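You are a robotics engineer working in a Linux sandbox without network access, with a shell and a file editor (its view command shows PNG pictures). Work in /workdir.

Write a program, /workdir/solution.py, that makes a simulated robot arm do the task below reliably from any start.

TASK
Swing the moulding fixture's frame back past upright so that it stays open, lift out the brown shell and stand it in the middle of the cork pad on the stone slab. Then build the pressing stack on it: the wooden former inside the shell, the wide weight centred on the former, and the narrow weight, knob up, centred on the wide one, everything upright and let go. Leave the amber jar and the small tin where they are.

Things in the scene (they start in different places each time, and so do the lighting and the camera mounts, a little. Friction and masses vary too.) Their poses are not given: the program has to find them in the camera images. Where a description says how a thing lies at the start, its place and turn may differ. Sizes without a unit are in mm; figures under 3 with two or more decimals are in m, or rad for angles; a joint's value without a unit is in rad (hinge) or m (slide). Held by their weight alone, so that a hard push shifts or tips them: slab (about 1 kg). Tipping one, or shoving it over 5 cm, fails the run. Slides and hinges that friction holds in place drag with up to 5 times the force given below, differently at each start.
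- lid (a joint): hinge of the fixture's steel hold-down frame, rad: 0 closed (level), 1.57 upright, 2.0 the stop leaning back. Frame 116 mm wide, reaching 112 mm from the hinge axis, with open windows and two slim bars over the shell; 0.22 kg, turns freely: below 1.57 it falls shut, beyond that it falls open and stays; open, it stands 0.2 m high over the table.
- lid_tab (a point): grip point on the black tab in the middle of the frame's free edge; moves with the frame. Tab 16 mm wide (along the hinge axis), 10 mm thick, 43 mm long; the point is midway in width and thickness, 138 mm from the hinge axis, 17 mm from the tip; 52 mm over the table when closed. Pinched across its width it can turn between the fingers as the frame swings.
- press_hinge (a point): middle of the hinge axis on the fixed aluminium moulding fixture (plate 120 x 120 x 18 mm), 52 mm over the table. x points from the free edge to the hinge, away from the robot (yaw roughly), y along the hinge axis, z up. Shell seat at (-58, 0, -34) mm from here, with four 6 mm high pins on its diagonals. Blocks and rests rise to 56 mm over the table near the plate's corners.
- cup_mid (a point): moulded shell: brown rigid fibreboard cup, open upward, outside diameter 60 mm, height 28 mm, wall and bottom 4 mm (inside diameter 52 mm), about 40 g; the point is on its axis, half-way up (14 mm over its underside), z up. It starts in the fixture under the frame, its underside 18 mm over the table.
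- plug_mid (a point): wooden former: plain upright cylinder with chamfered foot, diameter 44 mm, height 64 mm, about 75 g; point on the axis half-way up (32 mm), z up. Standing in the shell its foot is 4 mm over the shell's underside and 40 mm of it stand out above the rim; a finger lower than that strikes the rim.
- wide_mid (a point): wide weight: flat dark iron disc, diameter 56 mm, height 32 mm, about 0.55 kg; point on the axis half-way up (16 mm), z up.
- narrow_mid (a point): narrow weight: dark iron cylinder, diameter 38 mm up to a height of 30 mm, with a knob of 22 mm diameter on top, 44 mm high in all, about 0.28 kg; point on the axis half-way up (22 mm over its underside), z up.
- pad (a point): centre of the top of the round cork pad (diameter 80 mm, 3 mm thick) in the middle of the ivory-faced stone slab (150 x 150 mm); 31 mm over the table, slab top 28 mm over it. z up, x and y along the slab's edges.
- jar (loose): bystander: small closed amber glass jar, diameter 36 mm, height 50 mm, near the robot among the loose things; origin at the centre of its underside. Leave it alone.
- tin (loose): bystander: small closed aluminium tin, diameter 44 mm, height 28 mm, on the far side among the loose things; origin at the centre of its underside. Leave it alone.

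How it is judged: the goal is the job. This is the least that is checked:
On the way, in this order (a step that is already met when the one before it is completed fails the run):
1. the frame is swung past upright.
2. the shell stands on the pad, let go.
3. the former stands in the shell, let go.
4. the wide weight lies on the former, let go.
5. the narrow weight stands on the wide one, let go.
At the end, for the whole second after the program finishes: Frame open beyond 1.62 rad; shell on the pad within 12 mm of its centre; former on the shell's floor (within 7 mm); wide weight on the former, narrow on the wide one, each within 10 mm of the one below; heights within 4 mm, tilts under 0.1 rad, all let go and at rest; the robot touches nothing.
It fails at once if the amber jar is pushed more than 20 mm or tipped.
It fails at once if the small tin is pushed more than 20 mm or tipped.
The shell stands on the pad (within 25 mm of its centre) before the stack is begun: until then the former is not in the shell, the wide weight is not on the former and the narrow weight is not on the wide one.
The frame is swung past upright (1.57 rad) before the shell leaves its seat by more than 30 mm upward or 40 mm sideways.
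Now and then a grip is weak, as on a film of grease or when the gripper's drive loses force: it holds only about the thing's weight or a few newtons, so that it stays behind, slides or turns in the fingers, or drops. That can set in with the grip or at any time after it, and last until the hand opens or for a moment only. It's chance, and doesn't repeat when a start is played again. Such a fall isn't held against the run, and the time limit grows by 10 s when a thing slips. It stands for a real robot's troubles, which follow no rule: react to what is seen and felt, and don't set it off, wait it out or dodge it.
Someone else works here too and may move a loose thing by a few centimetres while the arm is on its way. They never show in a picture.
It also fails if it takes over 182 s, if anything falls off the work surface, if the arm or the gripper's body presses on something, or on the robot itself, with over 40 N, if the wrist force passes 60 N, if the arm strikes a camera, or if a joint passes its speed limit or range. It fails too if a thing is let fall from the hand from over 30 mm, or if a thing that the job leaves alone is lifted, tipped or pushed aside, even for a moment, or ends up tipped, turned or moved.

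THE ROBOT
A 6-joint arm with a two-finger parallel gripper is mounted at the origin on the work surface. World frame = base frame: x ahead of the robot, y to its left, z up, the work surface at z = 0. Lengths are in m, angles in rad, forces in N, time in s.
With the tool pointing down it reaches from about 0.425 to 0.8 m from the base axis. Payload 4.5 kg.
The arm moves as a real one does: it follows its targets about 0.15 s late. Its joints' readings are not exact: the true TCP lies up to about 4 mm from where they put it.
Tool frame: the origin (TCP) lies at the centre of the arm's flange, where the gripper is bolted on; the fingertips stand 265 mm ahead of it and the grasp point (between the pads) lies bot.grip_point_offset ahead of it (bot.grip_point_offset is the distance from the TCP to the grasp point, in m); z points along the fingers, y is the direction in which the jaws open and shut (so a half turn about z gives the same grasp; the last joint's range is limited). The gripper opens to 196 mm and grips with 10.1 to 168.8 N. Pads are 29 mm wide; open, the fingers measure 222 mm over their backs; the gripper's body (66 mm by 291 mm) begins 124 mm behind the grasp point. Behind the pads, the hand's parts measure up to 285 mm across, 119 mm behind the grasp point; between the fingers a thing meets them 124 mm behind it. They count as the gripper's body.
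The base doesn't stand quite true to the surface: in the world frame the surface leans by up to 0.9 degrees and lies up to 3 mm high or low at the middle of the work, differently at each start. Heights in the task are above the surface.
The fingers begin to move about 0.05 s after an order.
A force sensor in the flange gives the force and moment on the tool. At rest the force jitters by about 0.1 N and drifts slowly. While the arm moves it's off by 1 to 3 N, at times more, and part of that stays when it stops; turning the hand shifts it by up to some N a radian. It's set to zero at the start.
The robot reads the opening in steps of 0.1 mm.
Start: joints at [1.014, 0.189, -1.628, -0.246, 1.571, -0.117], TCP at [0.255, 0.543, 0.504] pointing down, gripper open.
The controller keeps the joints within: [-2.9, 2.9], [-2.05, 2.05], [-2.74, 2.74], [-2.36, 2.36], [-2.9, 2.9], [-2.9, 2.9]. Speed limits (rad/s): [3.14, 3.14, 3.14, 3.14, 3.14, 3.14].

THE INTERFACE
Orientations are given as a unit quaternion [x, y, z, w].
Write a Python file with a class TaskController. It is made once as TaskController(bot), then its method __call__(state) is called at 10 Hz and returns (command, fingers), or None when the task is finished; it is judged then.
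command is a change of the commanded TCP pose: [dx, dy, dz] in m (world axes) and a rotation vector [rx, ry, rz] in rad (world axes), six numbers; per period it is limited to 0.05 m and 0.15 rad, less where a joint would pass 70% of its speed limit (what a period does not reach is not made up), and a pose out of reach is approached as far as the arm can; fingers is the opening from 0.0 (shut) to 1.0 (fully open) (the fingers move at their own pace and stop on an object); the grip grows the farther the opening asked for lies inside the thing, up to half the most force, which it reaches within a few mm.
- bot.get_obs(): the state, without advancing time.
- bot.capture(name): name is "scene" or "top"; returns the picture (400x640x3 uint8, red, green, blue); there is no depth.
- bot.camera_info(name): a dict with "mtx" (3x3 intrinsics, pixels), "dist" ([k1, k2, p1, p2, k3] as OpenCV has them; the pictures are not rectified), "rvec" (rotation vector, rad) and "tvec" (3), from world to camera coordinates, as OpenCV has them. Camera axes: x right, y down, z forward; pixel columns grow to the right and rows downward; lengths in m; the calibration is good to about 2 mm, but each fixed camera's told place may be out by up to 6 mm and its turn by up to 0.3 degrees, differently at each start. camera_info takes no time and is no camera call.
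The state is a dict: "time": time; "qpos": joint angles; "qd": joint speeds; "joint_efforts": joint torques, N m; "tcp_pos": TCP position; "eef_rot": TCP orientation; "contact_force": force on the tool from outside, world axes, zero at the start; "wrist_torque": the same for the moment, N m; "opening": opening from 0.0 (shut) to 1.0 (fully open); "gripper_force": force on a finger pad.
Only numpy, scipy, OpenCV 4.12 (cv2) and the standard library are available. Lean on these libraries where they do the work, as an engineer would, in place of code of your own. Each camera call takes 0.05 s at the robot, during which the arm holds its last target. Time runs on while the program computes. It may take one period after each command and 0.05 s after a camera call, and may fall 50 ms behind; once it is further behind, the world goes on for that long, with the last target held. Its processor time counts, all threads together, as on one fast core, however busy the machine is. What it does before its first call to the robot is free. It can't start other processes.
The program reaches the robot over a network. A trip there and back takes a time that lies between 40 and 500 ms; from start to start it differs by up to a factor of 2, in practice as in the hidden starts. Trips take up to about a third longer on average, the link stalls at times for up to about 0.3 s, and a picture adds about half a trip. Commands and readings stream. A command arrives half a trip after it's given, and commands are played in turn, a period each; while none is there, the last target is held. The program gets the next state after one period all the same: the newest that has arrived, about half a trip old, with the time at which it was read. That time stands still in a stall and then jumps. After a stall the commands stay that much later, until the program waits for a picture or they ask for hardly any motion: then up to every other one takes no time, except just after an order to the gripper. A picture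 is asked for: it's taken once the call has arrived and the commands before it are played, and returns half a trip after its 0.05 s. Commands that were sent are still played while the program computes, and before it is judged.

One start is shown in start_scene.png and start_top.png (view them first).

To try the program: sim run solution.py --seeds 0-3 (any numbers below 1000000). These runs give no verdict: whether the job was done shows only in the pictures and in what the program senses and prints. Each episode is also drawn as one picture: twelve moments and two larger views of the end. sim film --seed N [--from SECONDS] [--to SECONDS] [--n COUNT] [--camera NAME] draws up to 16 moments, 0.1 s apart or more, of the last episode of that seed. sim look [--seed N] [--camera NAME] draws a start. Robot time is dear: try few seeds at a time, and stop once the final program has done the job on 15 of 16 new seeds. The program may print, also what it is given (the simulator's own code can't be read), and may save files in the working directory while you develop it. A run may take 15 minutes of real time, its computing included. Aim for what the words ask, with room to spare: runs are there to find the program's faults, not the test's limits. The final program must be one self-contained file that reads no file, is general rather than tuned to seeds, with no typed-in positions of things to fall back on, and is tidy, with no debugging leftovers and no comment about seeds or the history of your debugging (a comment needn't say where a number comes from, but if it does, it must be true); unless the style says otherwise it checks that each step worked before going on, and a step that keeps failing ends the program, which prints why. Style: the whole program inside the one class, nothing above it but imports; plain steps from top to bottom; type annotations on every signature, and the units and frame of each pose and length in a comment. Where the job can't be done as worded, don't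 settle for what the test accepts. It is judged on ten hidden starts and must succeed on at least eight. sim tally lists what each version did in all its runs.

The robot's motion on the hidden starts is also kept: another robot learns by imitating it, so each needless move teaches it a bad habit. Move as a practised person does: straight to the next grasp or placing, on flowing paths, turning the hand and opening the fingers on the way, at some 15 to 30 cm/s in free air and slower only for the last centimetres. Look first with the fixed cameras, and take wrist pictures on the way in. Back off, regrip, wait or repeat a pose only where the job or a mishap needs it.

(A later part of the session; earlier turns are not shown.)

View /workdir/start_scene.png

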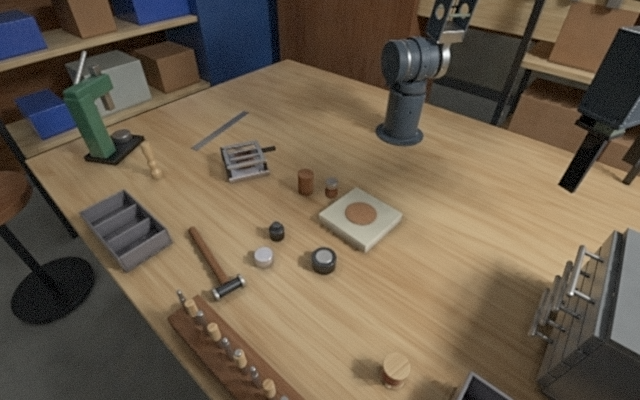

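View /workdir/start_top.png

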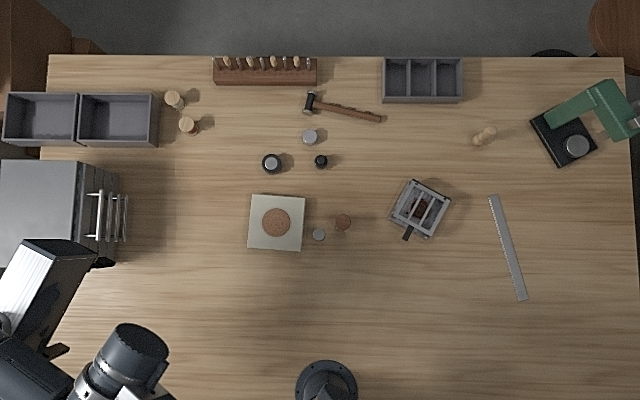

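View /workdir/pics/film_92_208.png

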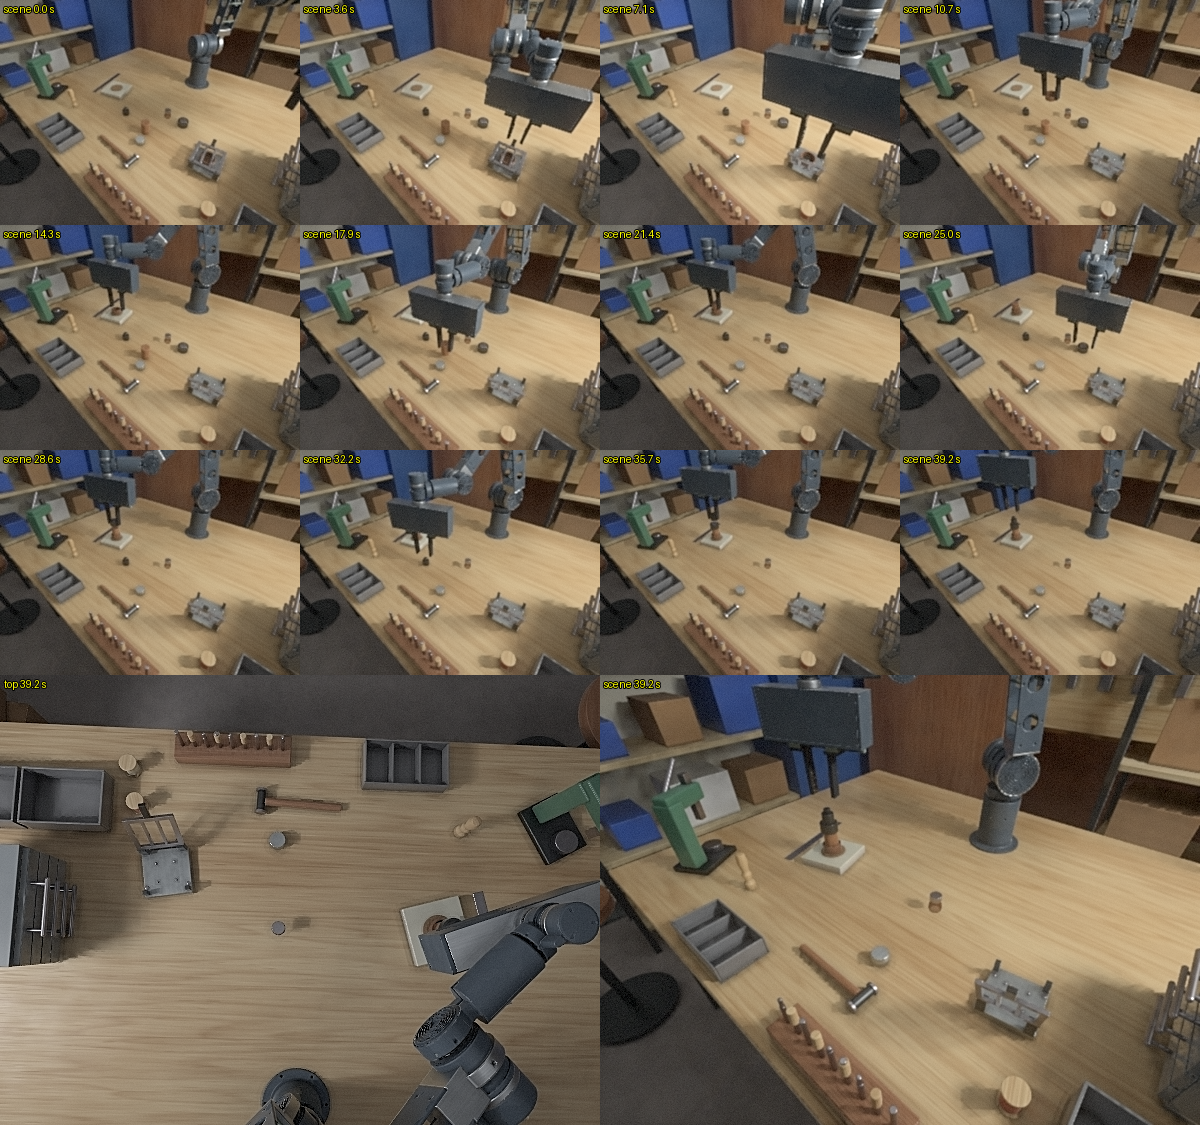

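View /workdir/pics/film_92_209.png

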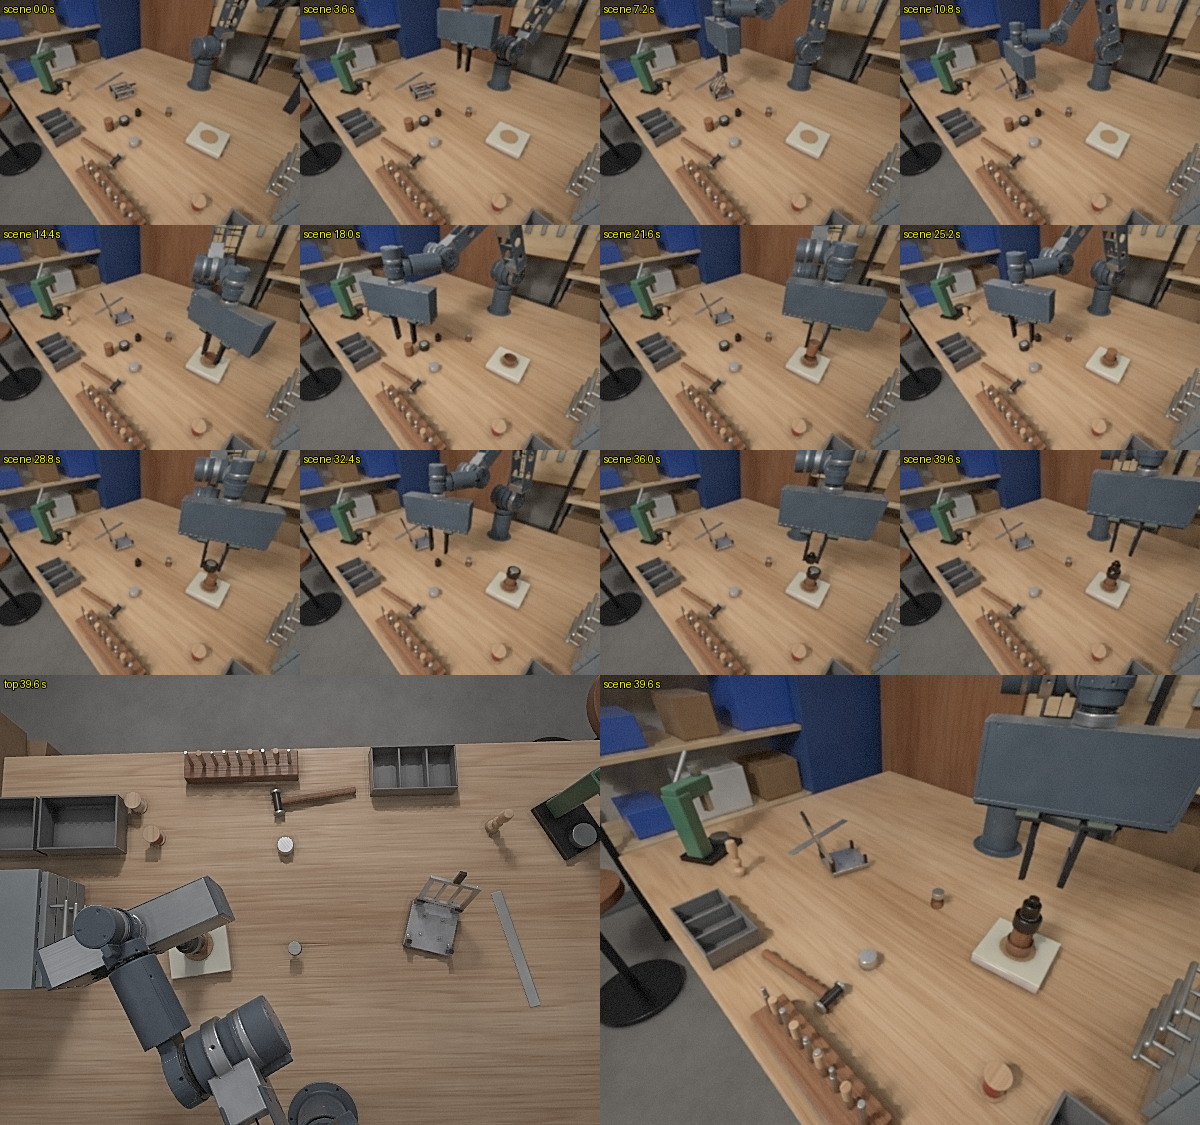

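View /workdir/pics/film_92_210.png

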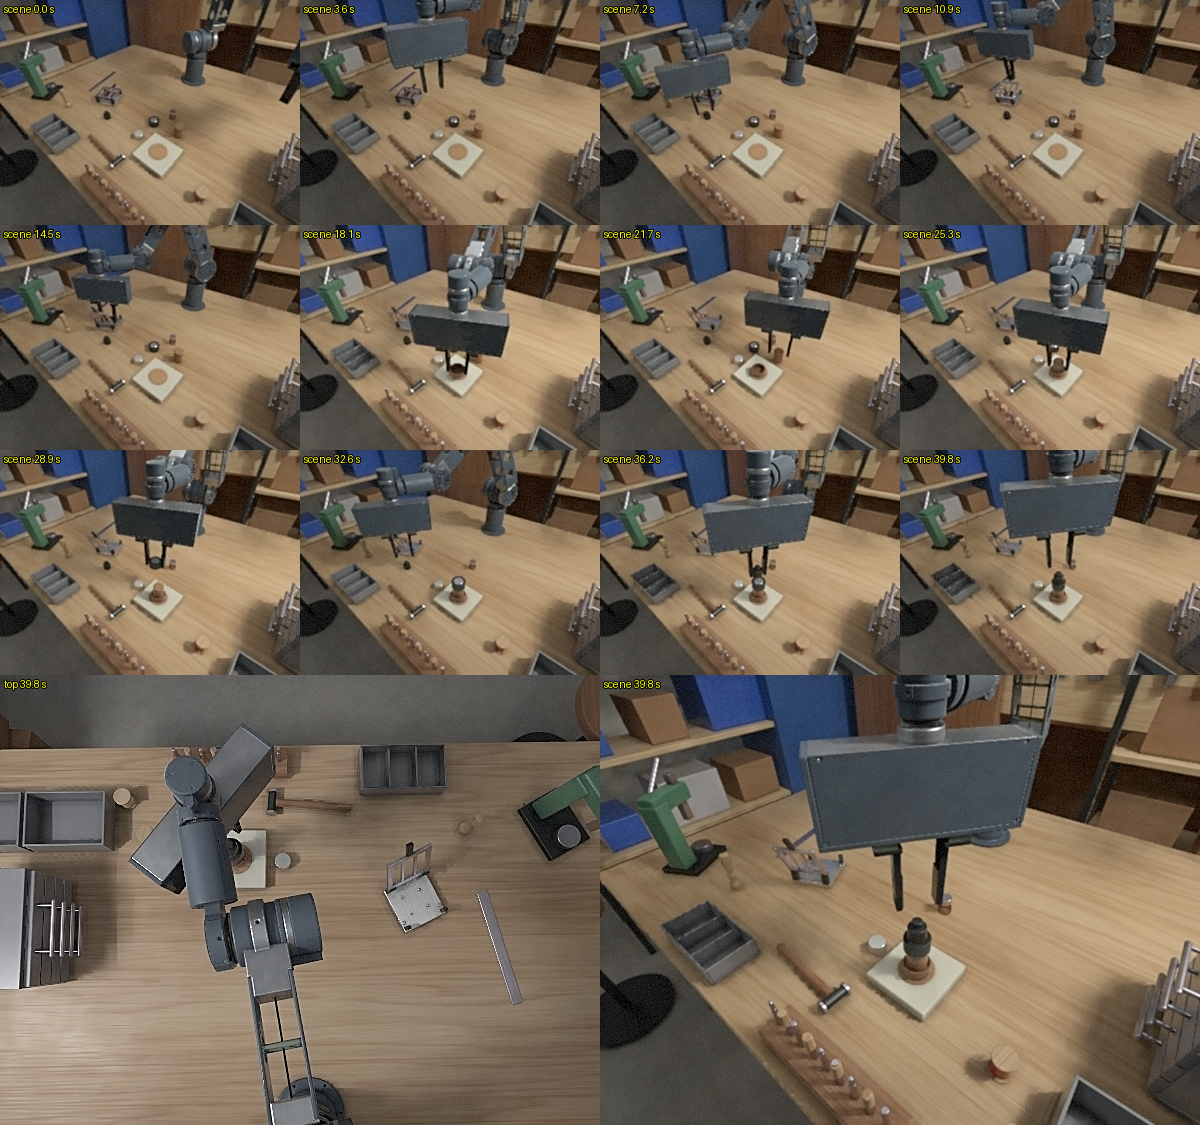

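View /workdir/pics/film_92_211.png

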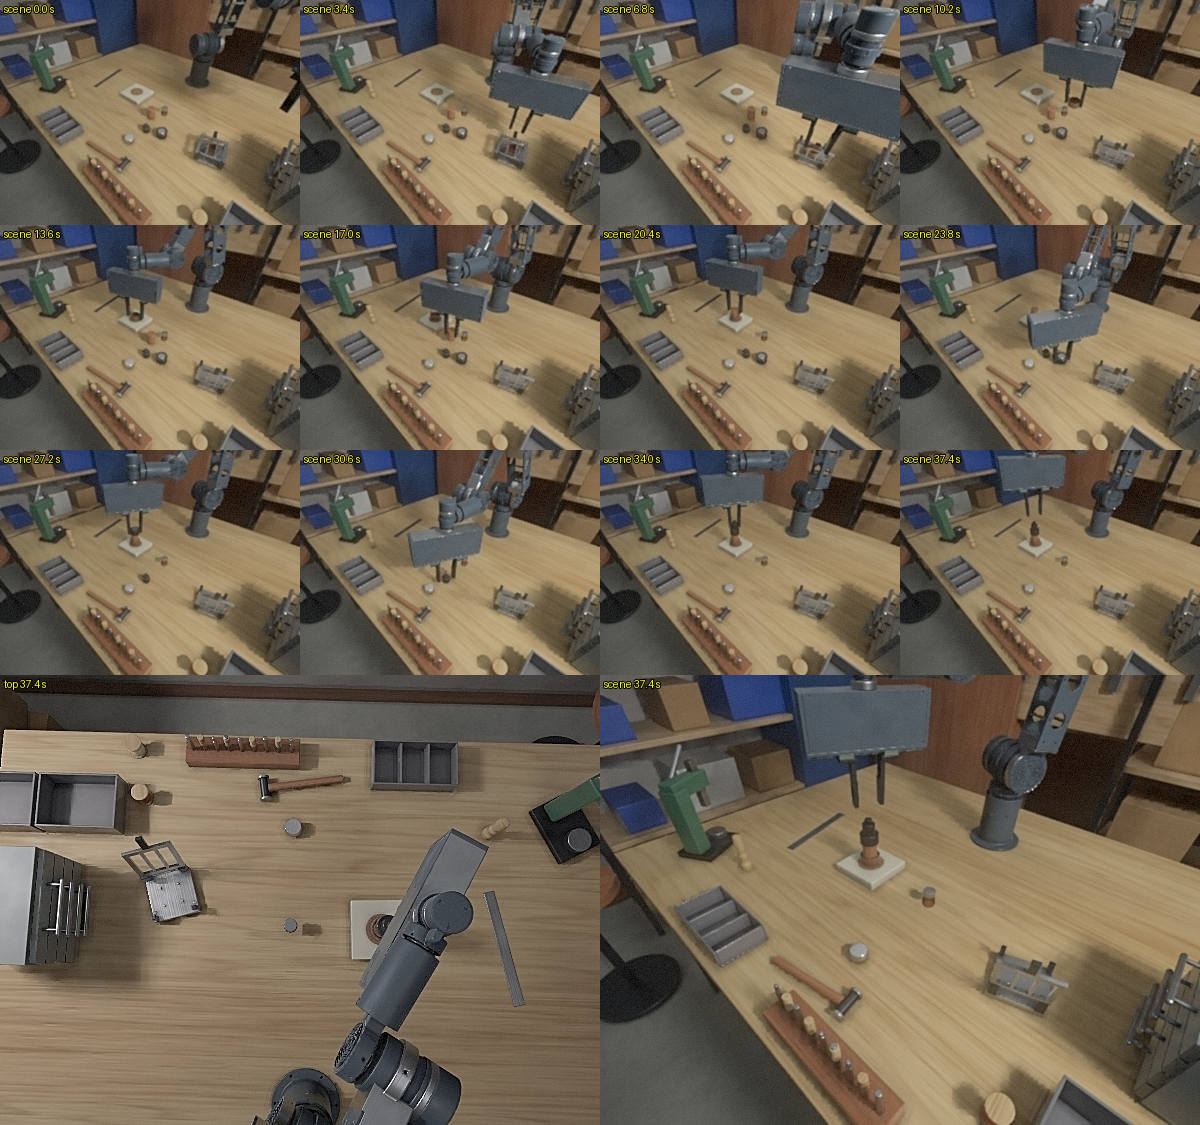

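```bash
cd /workdir && sim run solution.py --seeds 212-215
```

```text
seed 212: ran (38.76 s, 0.53 s of it while the program computed)
  peaks (forces smoothed over 0.04 s; joint_speed as a share of its limit): {'wrist_N': 16.4, 'joint_speed': 0.3}
  printed:
    11.0 s: the shell slipped out of the fingers
    The stack is built.
seed 213: ran (38.31 s, 0.49 s of it while the program computed)
  peaks (forces smoothed over 0.04 s; joint_speed as a share of its limit): {'wrist_N': 31.0, 'joint_speed': 0.36}
  printed:
    The stack is built.
seed 214: ran (36.35 s, 0.89 s of it while the program computed)
  peaks (forces smoothed over 0.04 s; joint_speed as a share of its limit): {'wrist_N': 19.09, 'joint_speed': 0.31}; upsets: ['slab was moved 24 mm at 10.6 s']
  printed:
    The stack is built.
seed 215: ran (40.11 s, 0.73 s of it while the program computed)
  peaks (forces smoothed over 0.04 s; joint_speed as a share of its limit): {'wrist_N': 16.62, 'joint_speed': 0.39}; upsets: ['slab was moved 25 mm at 10.9 s']
  printed:
    25.2 s: the wide slipped out of the fingers
    The stack is built.
seed 212 drawn, picture: /workdir/pics/film_96_212.png
seed 213 drawn, picture: /workdir/pics/film_96_213.png
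seed 214 drawn, picture: /workdir/pics/film_96_214.png
seed 215 drawn, picture: /workdir/pics/film_96_215.png
4 run
```

View /workdir/pics/film_96_212.png

View /workdir/pics/film_96_213.png

View /workdir/pics/film_96_214.png

View /workdir/pics/film_96_215.png

```bash
cd /workdir && sim tally | tail -5; python3 - <<'E'
import cv2,glob,numpy as np
P={200:(845,875),201:(812,850),202:(797,842),203:(838,868),204:(842,832),205:(800,872),206:(820,895),207:(805,875),208:(832,840),209:(1022,935),210:(917,958),211:(870,850)}
T=[]
for s in range(200,216):
    im=cv2.imread(glob.glob('pics/film_*_%d.png'%s)[0]);sub=im[675:,600:].astype(int)
    b,g,r=np.moveaxis(sub,2,0);m=((abs(r-g)<12)&(g-b>8)&(g-b<40)&(g>110)).astype(np.uint8);m[:100]=0;m[380:]=0;m[:,:150]=0;m[:,520:]=0
    m=cv2.morphologyEx(m,cv2.MORPH_OPEN,np.ones((3,3)));n,l,st,ce=cv2.connectedComponentsWithStats(m);k=1+st[1:,4].argmax()
    x,y=P.get(s,(600+st[k,0]+st[k,2]/2,675+st[k,1]+st[k,3]/2-20))
    z=cv2.warpAffine(im,np.float32([[3,0,190-3*x],[0,3,170-3*y]]),(380,340),flags=2);cv2.putText(z,str(s),(5,20),0,.7,(0,255,255),2);T.append(z)
cv2.imwrite('z.png',np.vstack([np.hstack(T[i:i+4]) for i in range(0,16,4)]))
E
```

View /workdir/z.png

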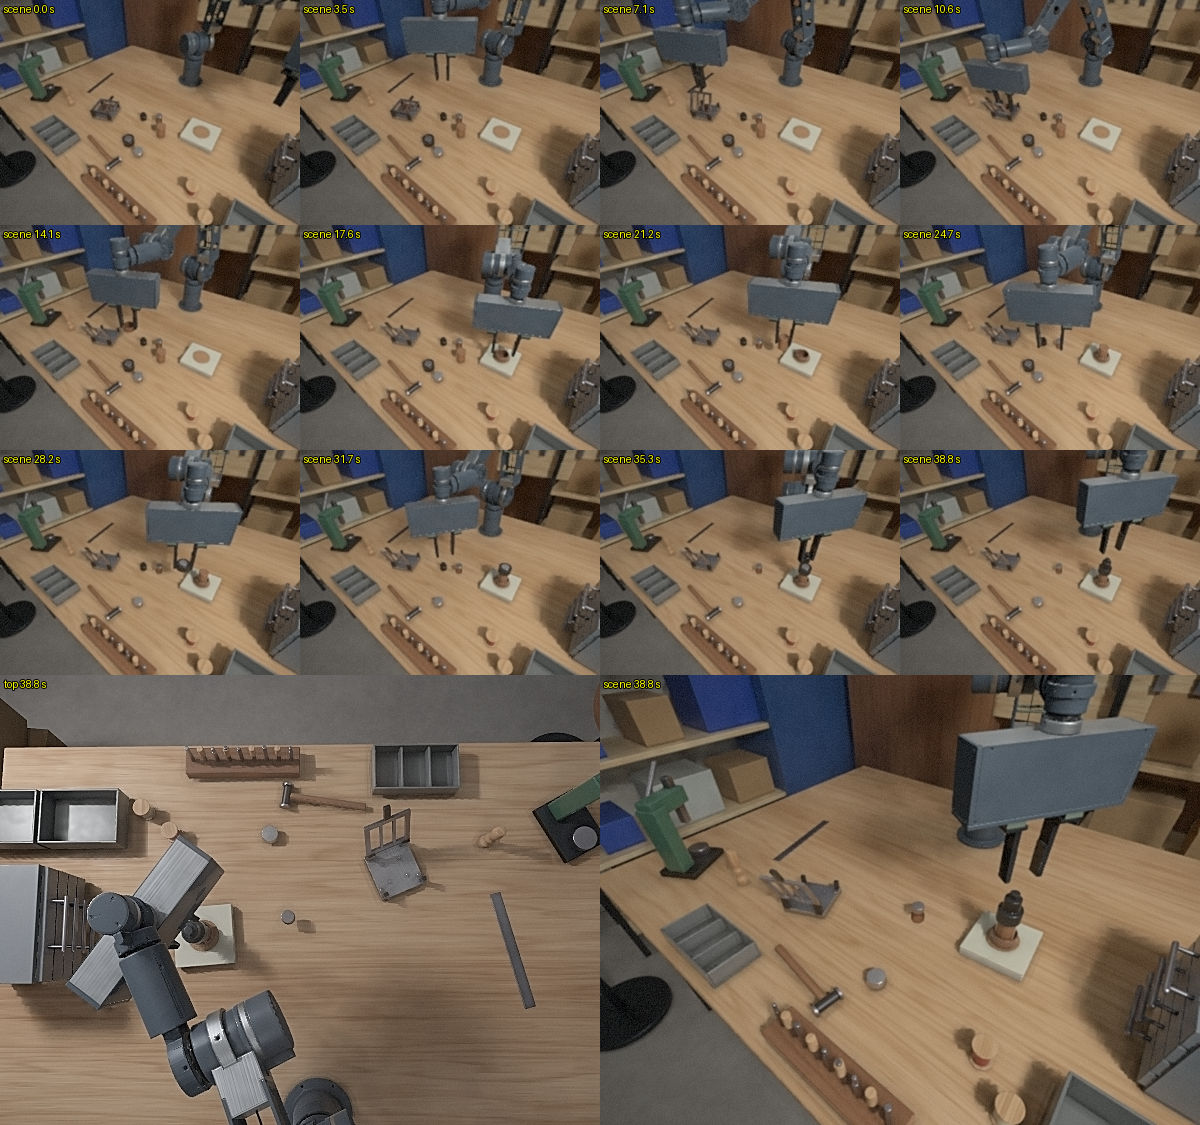

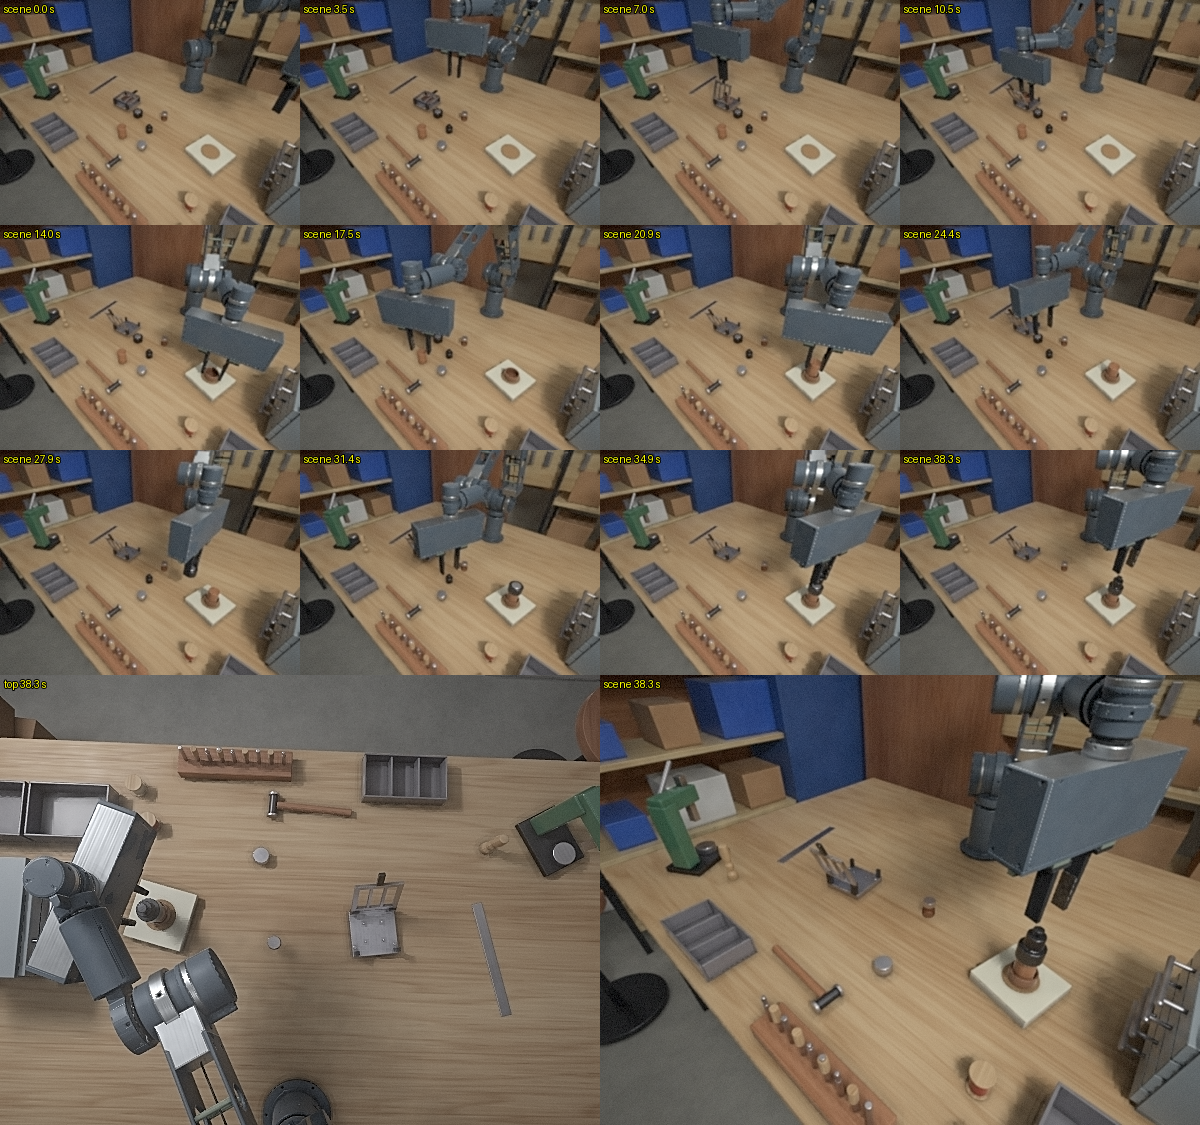

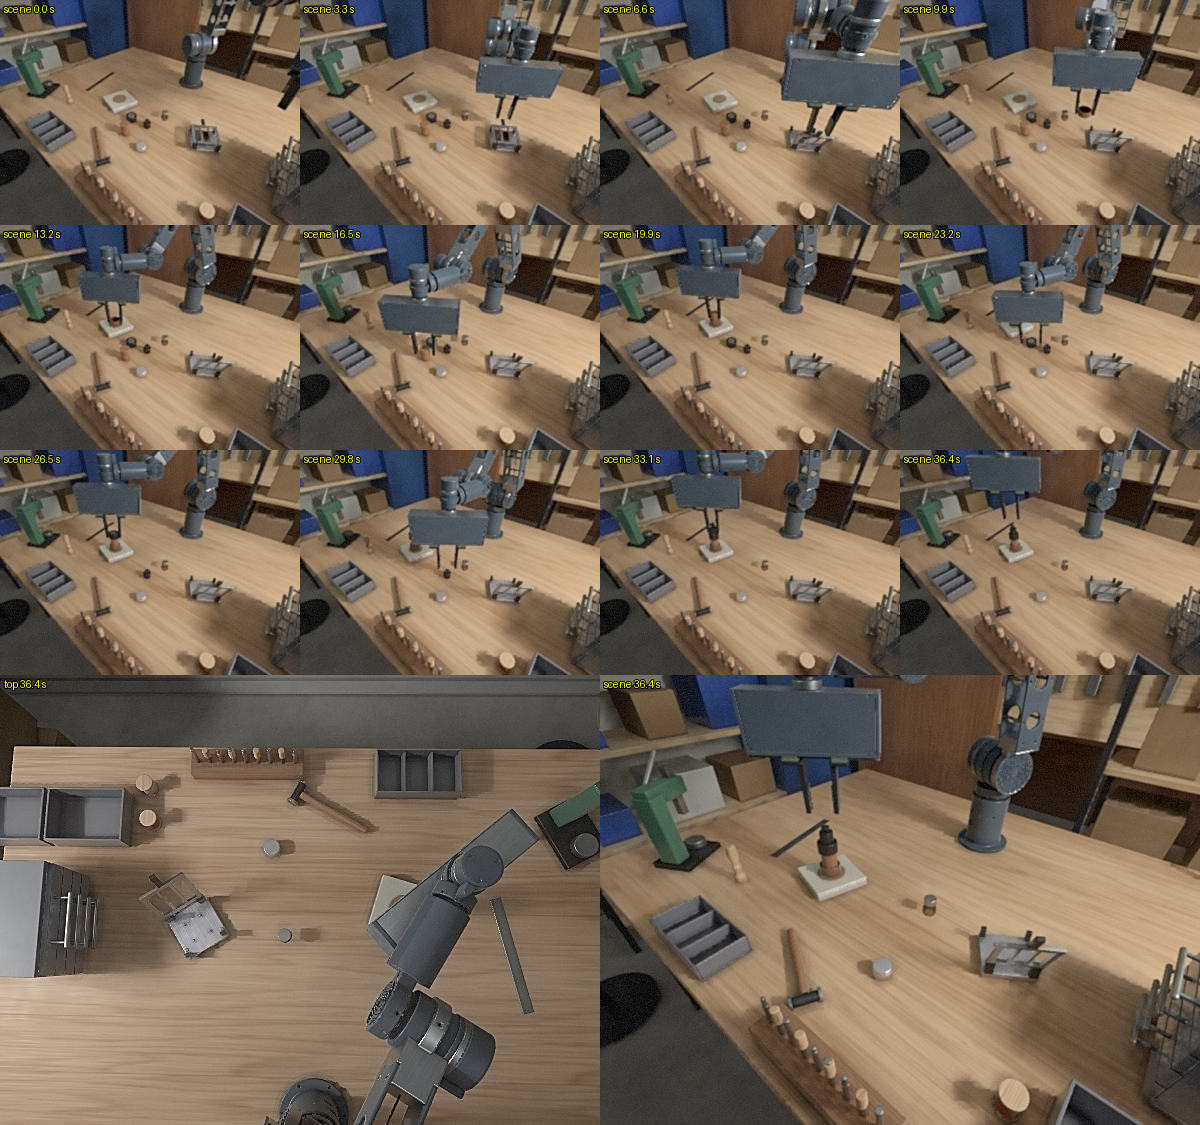

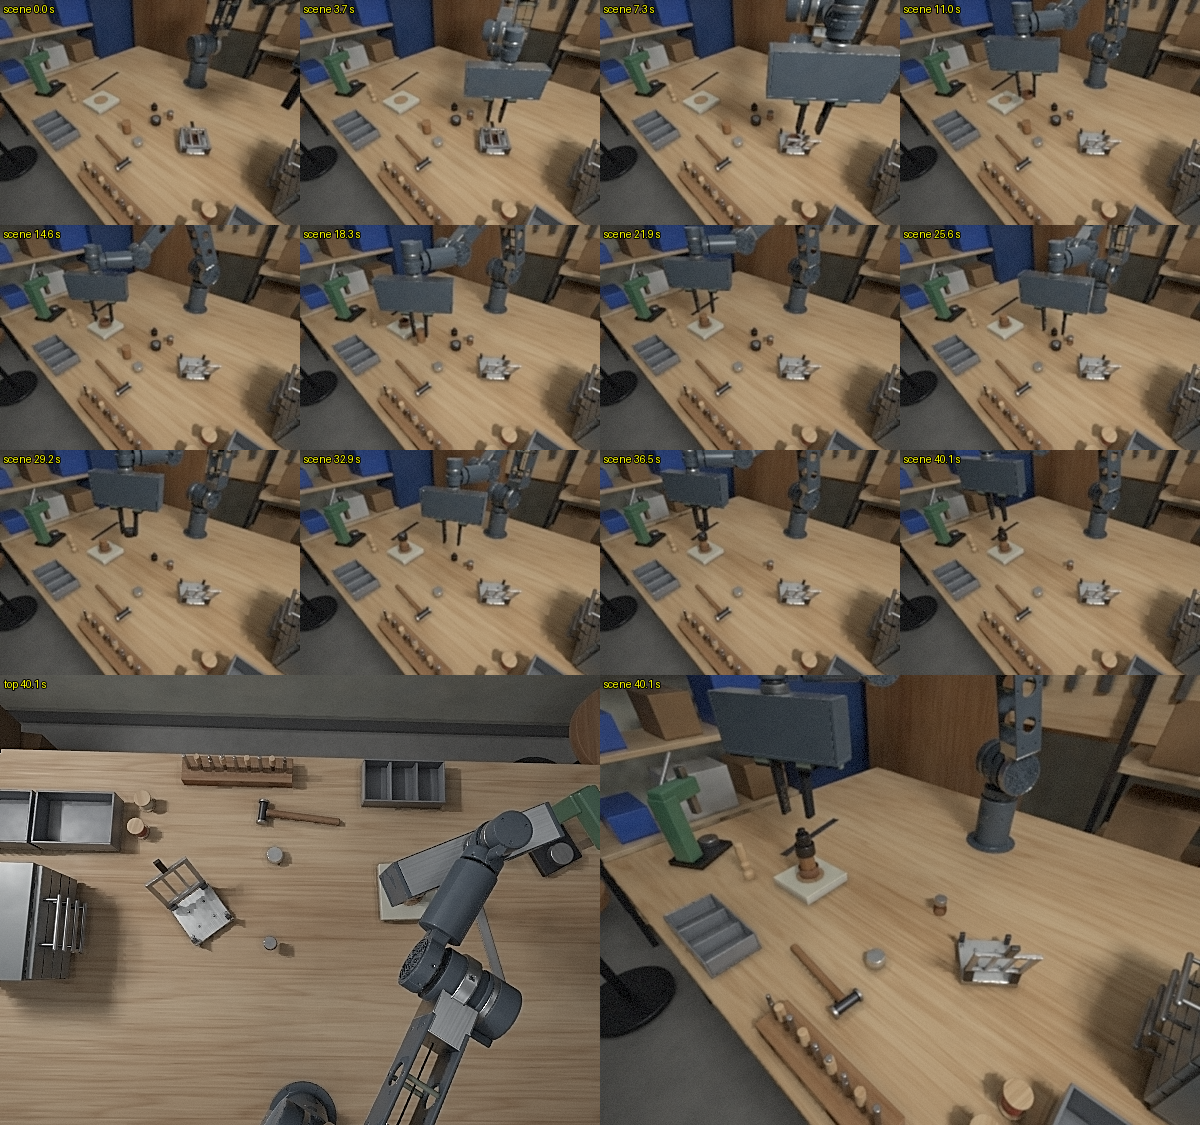

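```text
version 10, drop.py: 1 runs, on seeds 24; peak wrist force 16 N, highest fall 29 mm, largest shift of a thing to be left alone 0 mm
version 11, drop.py: 1 runs, on seeds 22; peak wrist force 13 N, highest fall 117 mm, largest shift of a thing to be left alone 0 mm
version 12, solution.py: 12 runs, on seeds 100-111; peak wrist force 25 N, highest fall 2 mm, largest shift of a thing to be left alone 0 mm
version 13, dev.py: 1 runs, on seeds 109; peak wrist force 14 N, highest fall 0 mm, largest shift of a thing to be left alone 0 mm
version 14, solution.py as it stands: 16 runs, on seeds 200-215; peak wrist force 31 N, highest fall 0 mm, largest shift of a thing to be left alone 0 mm
```

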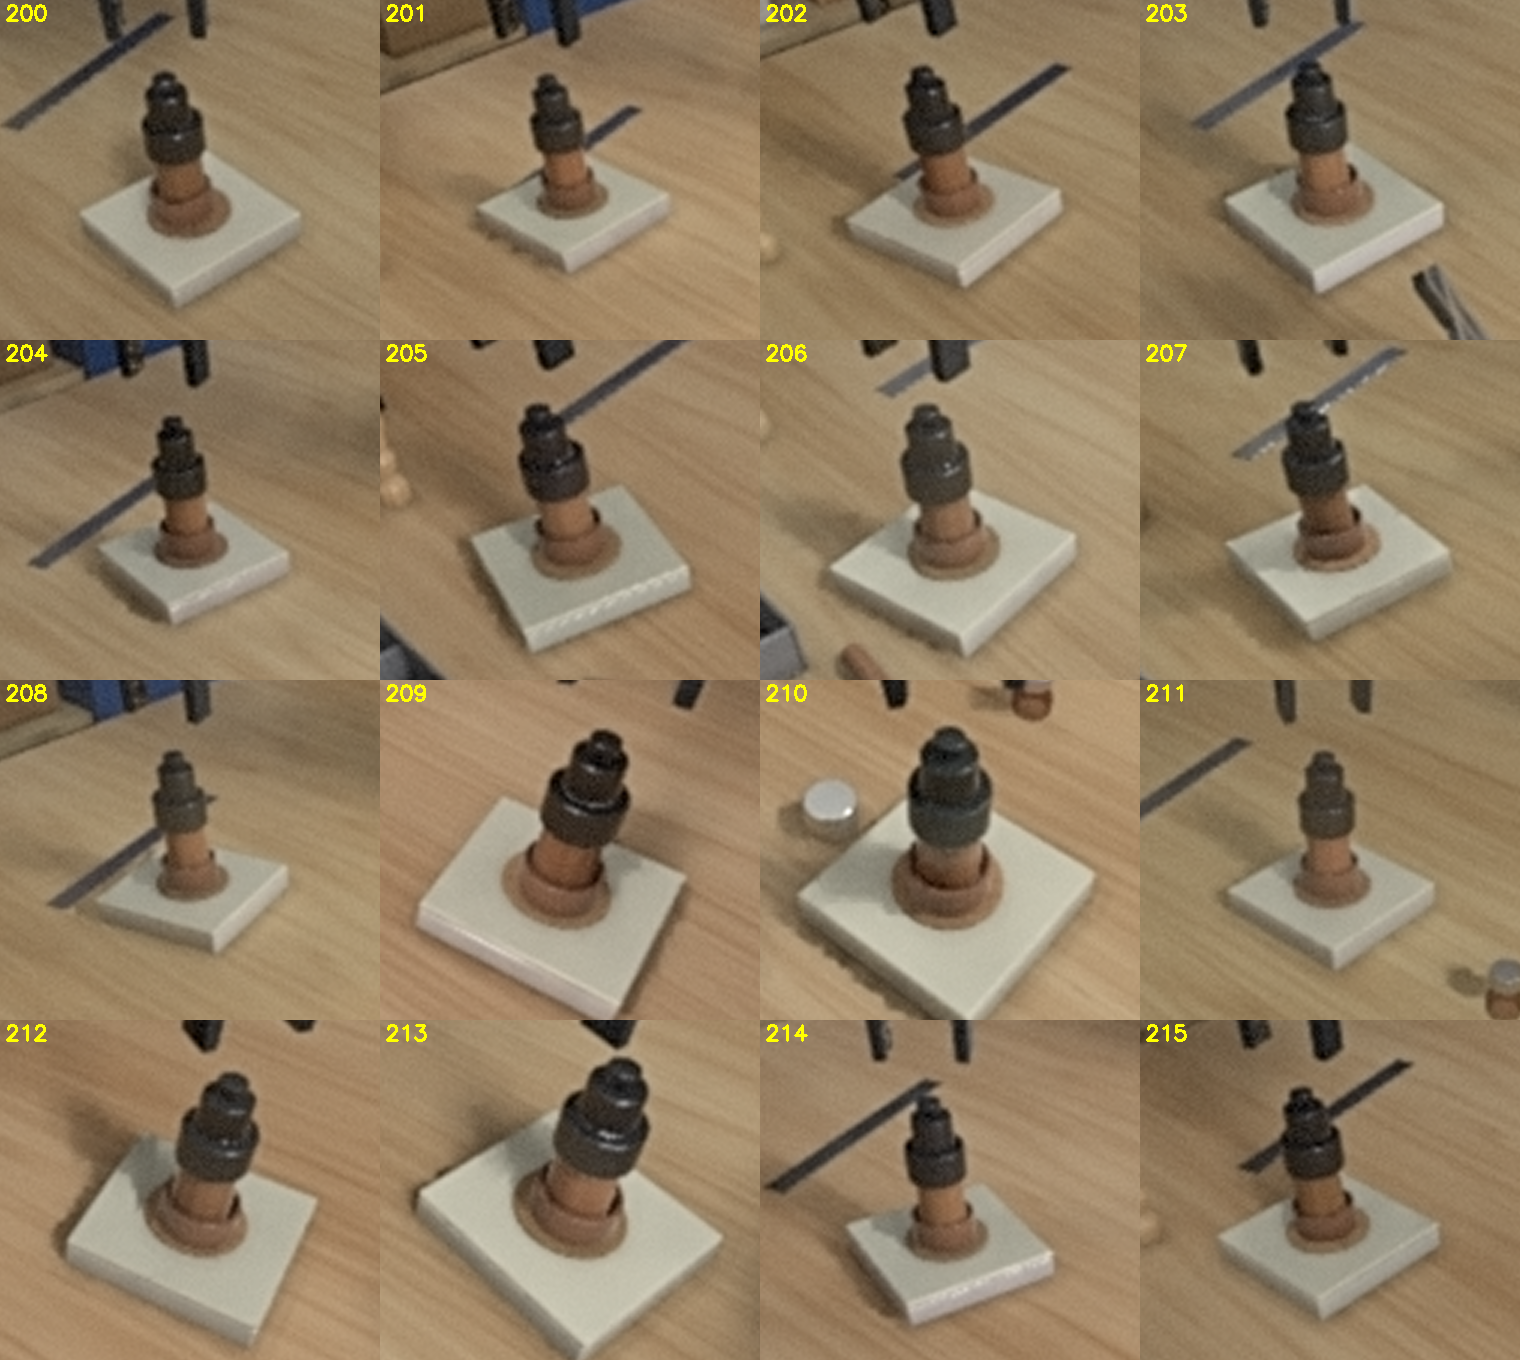

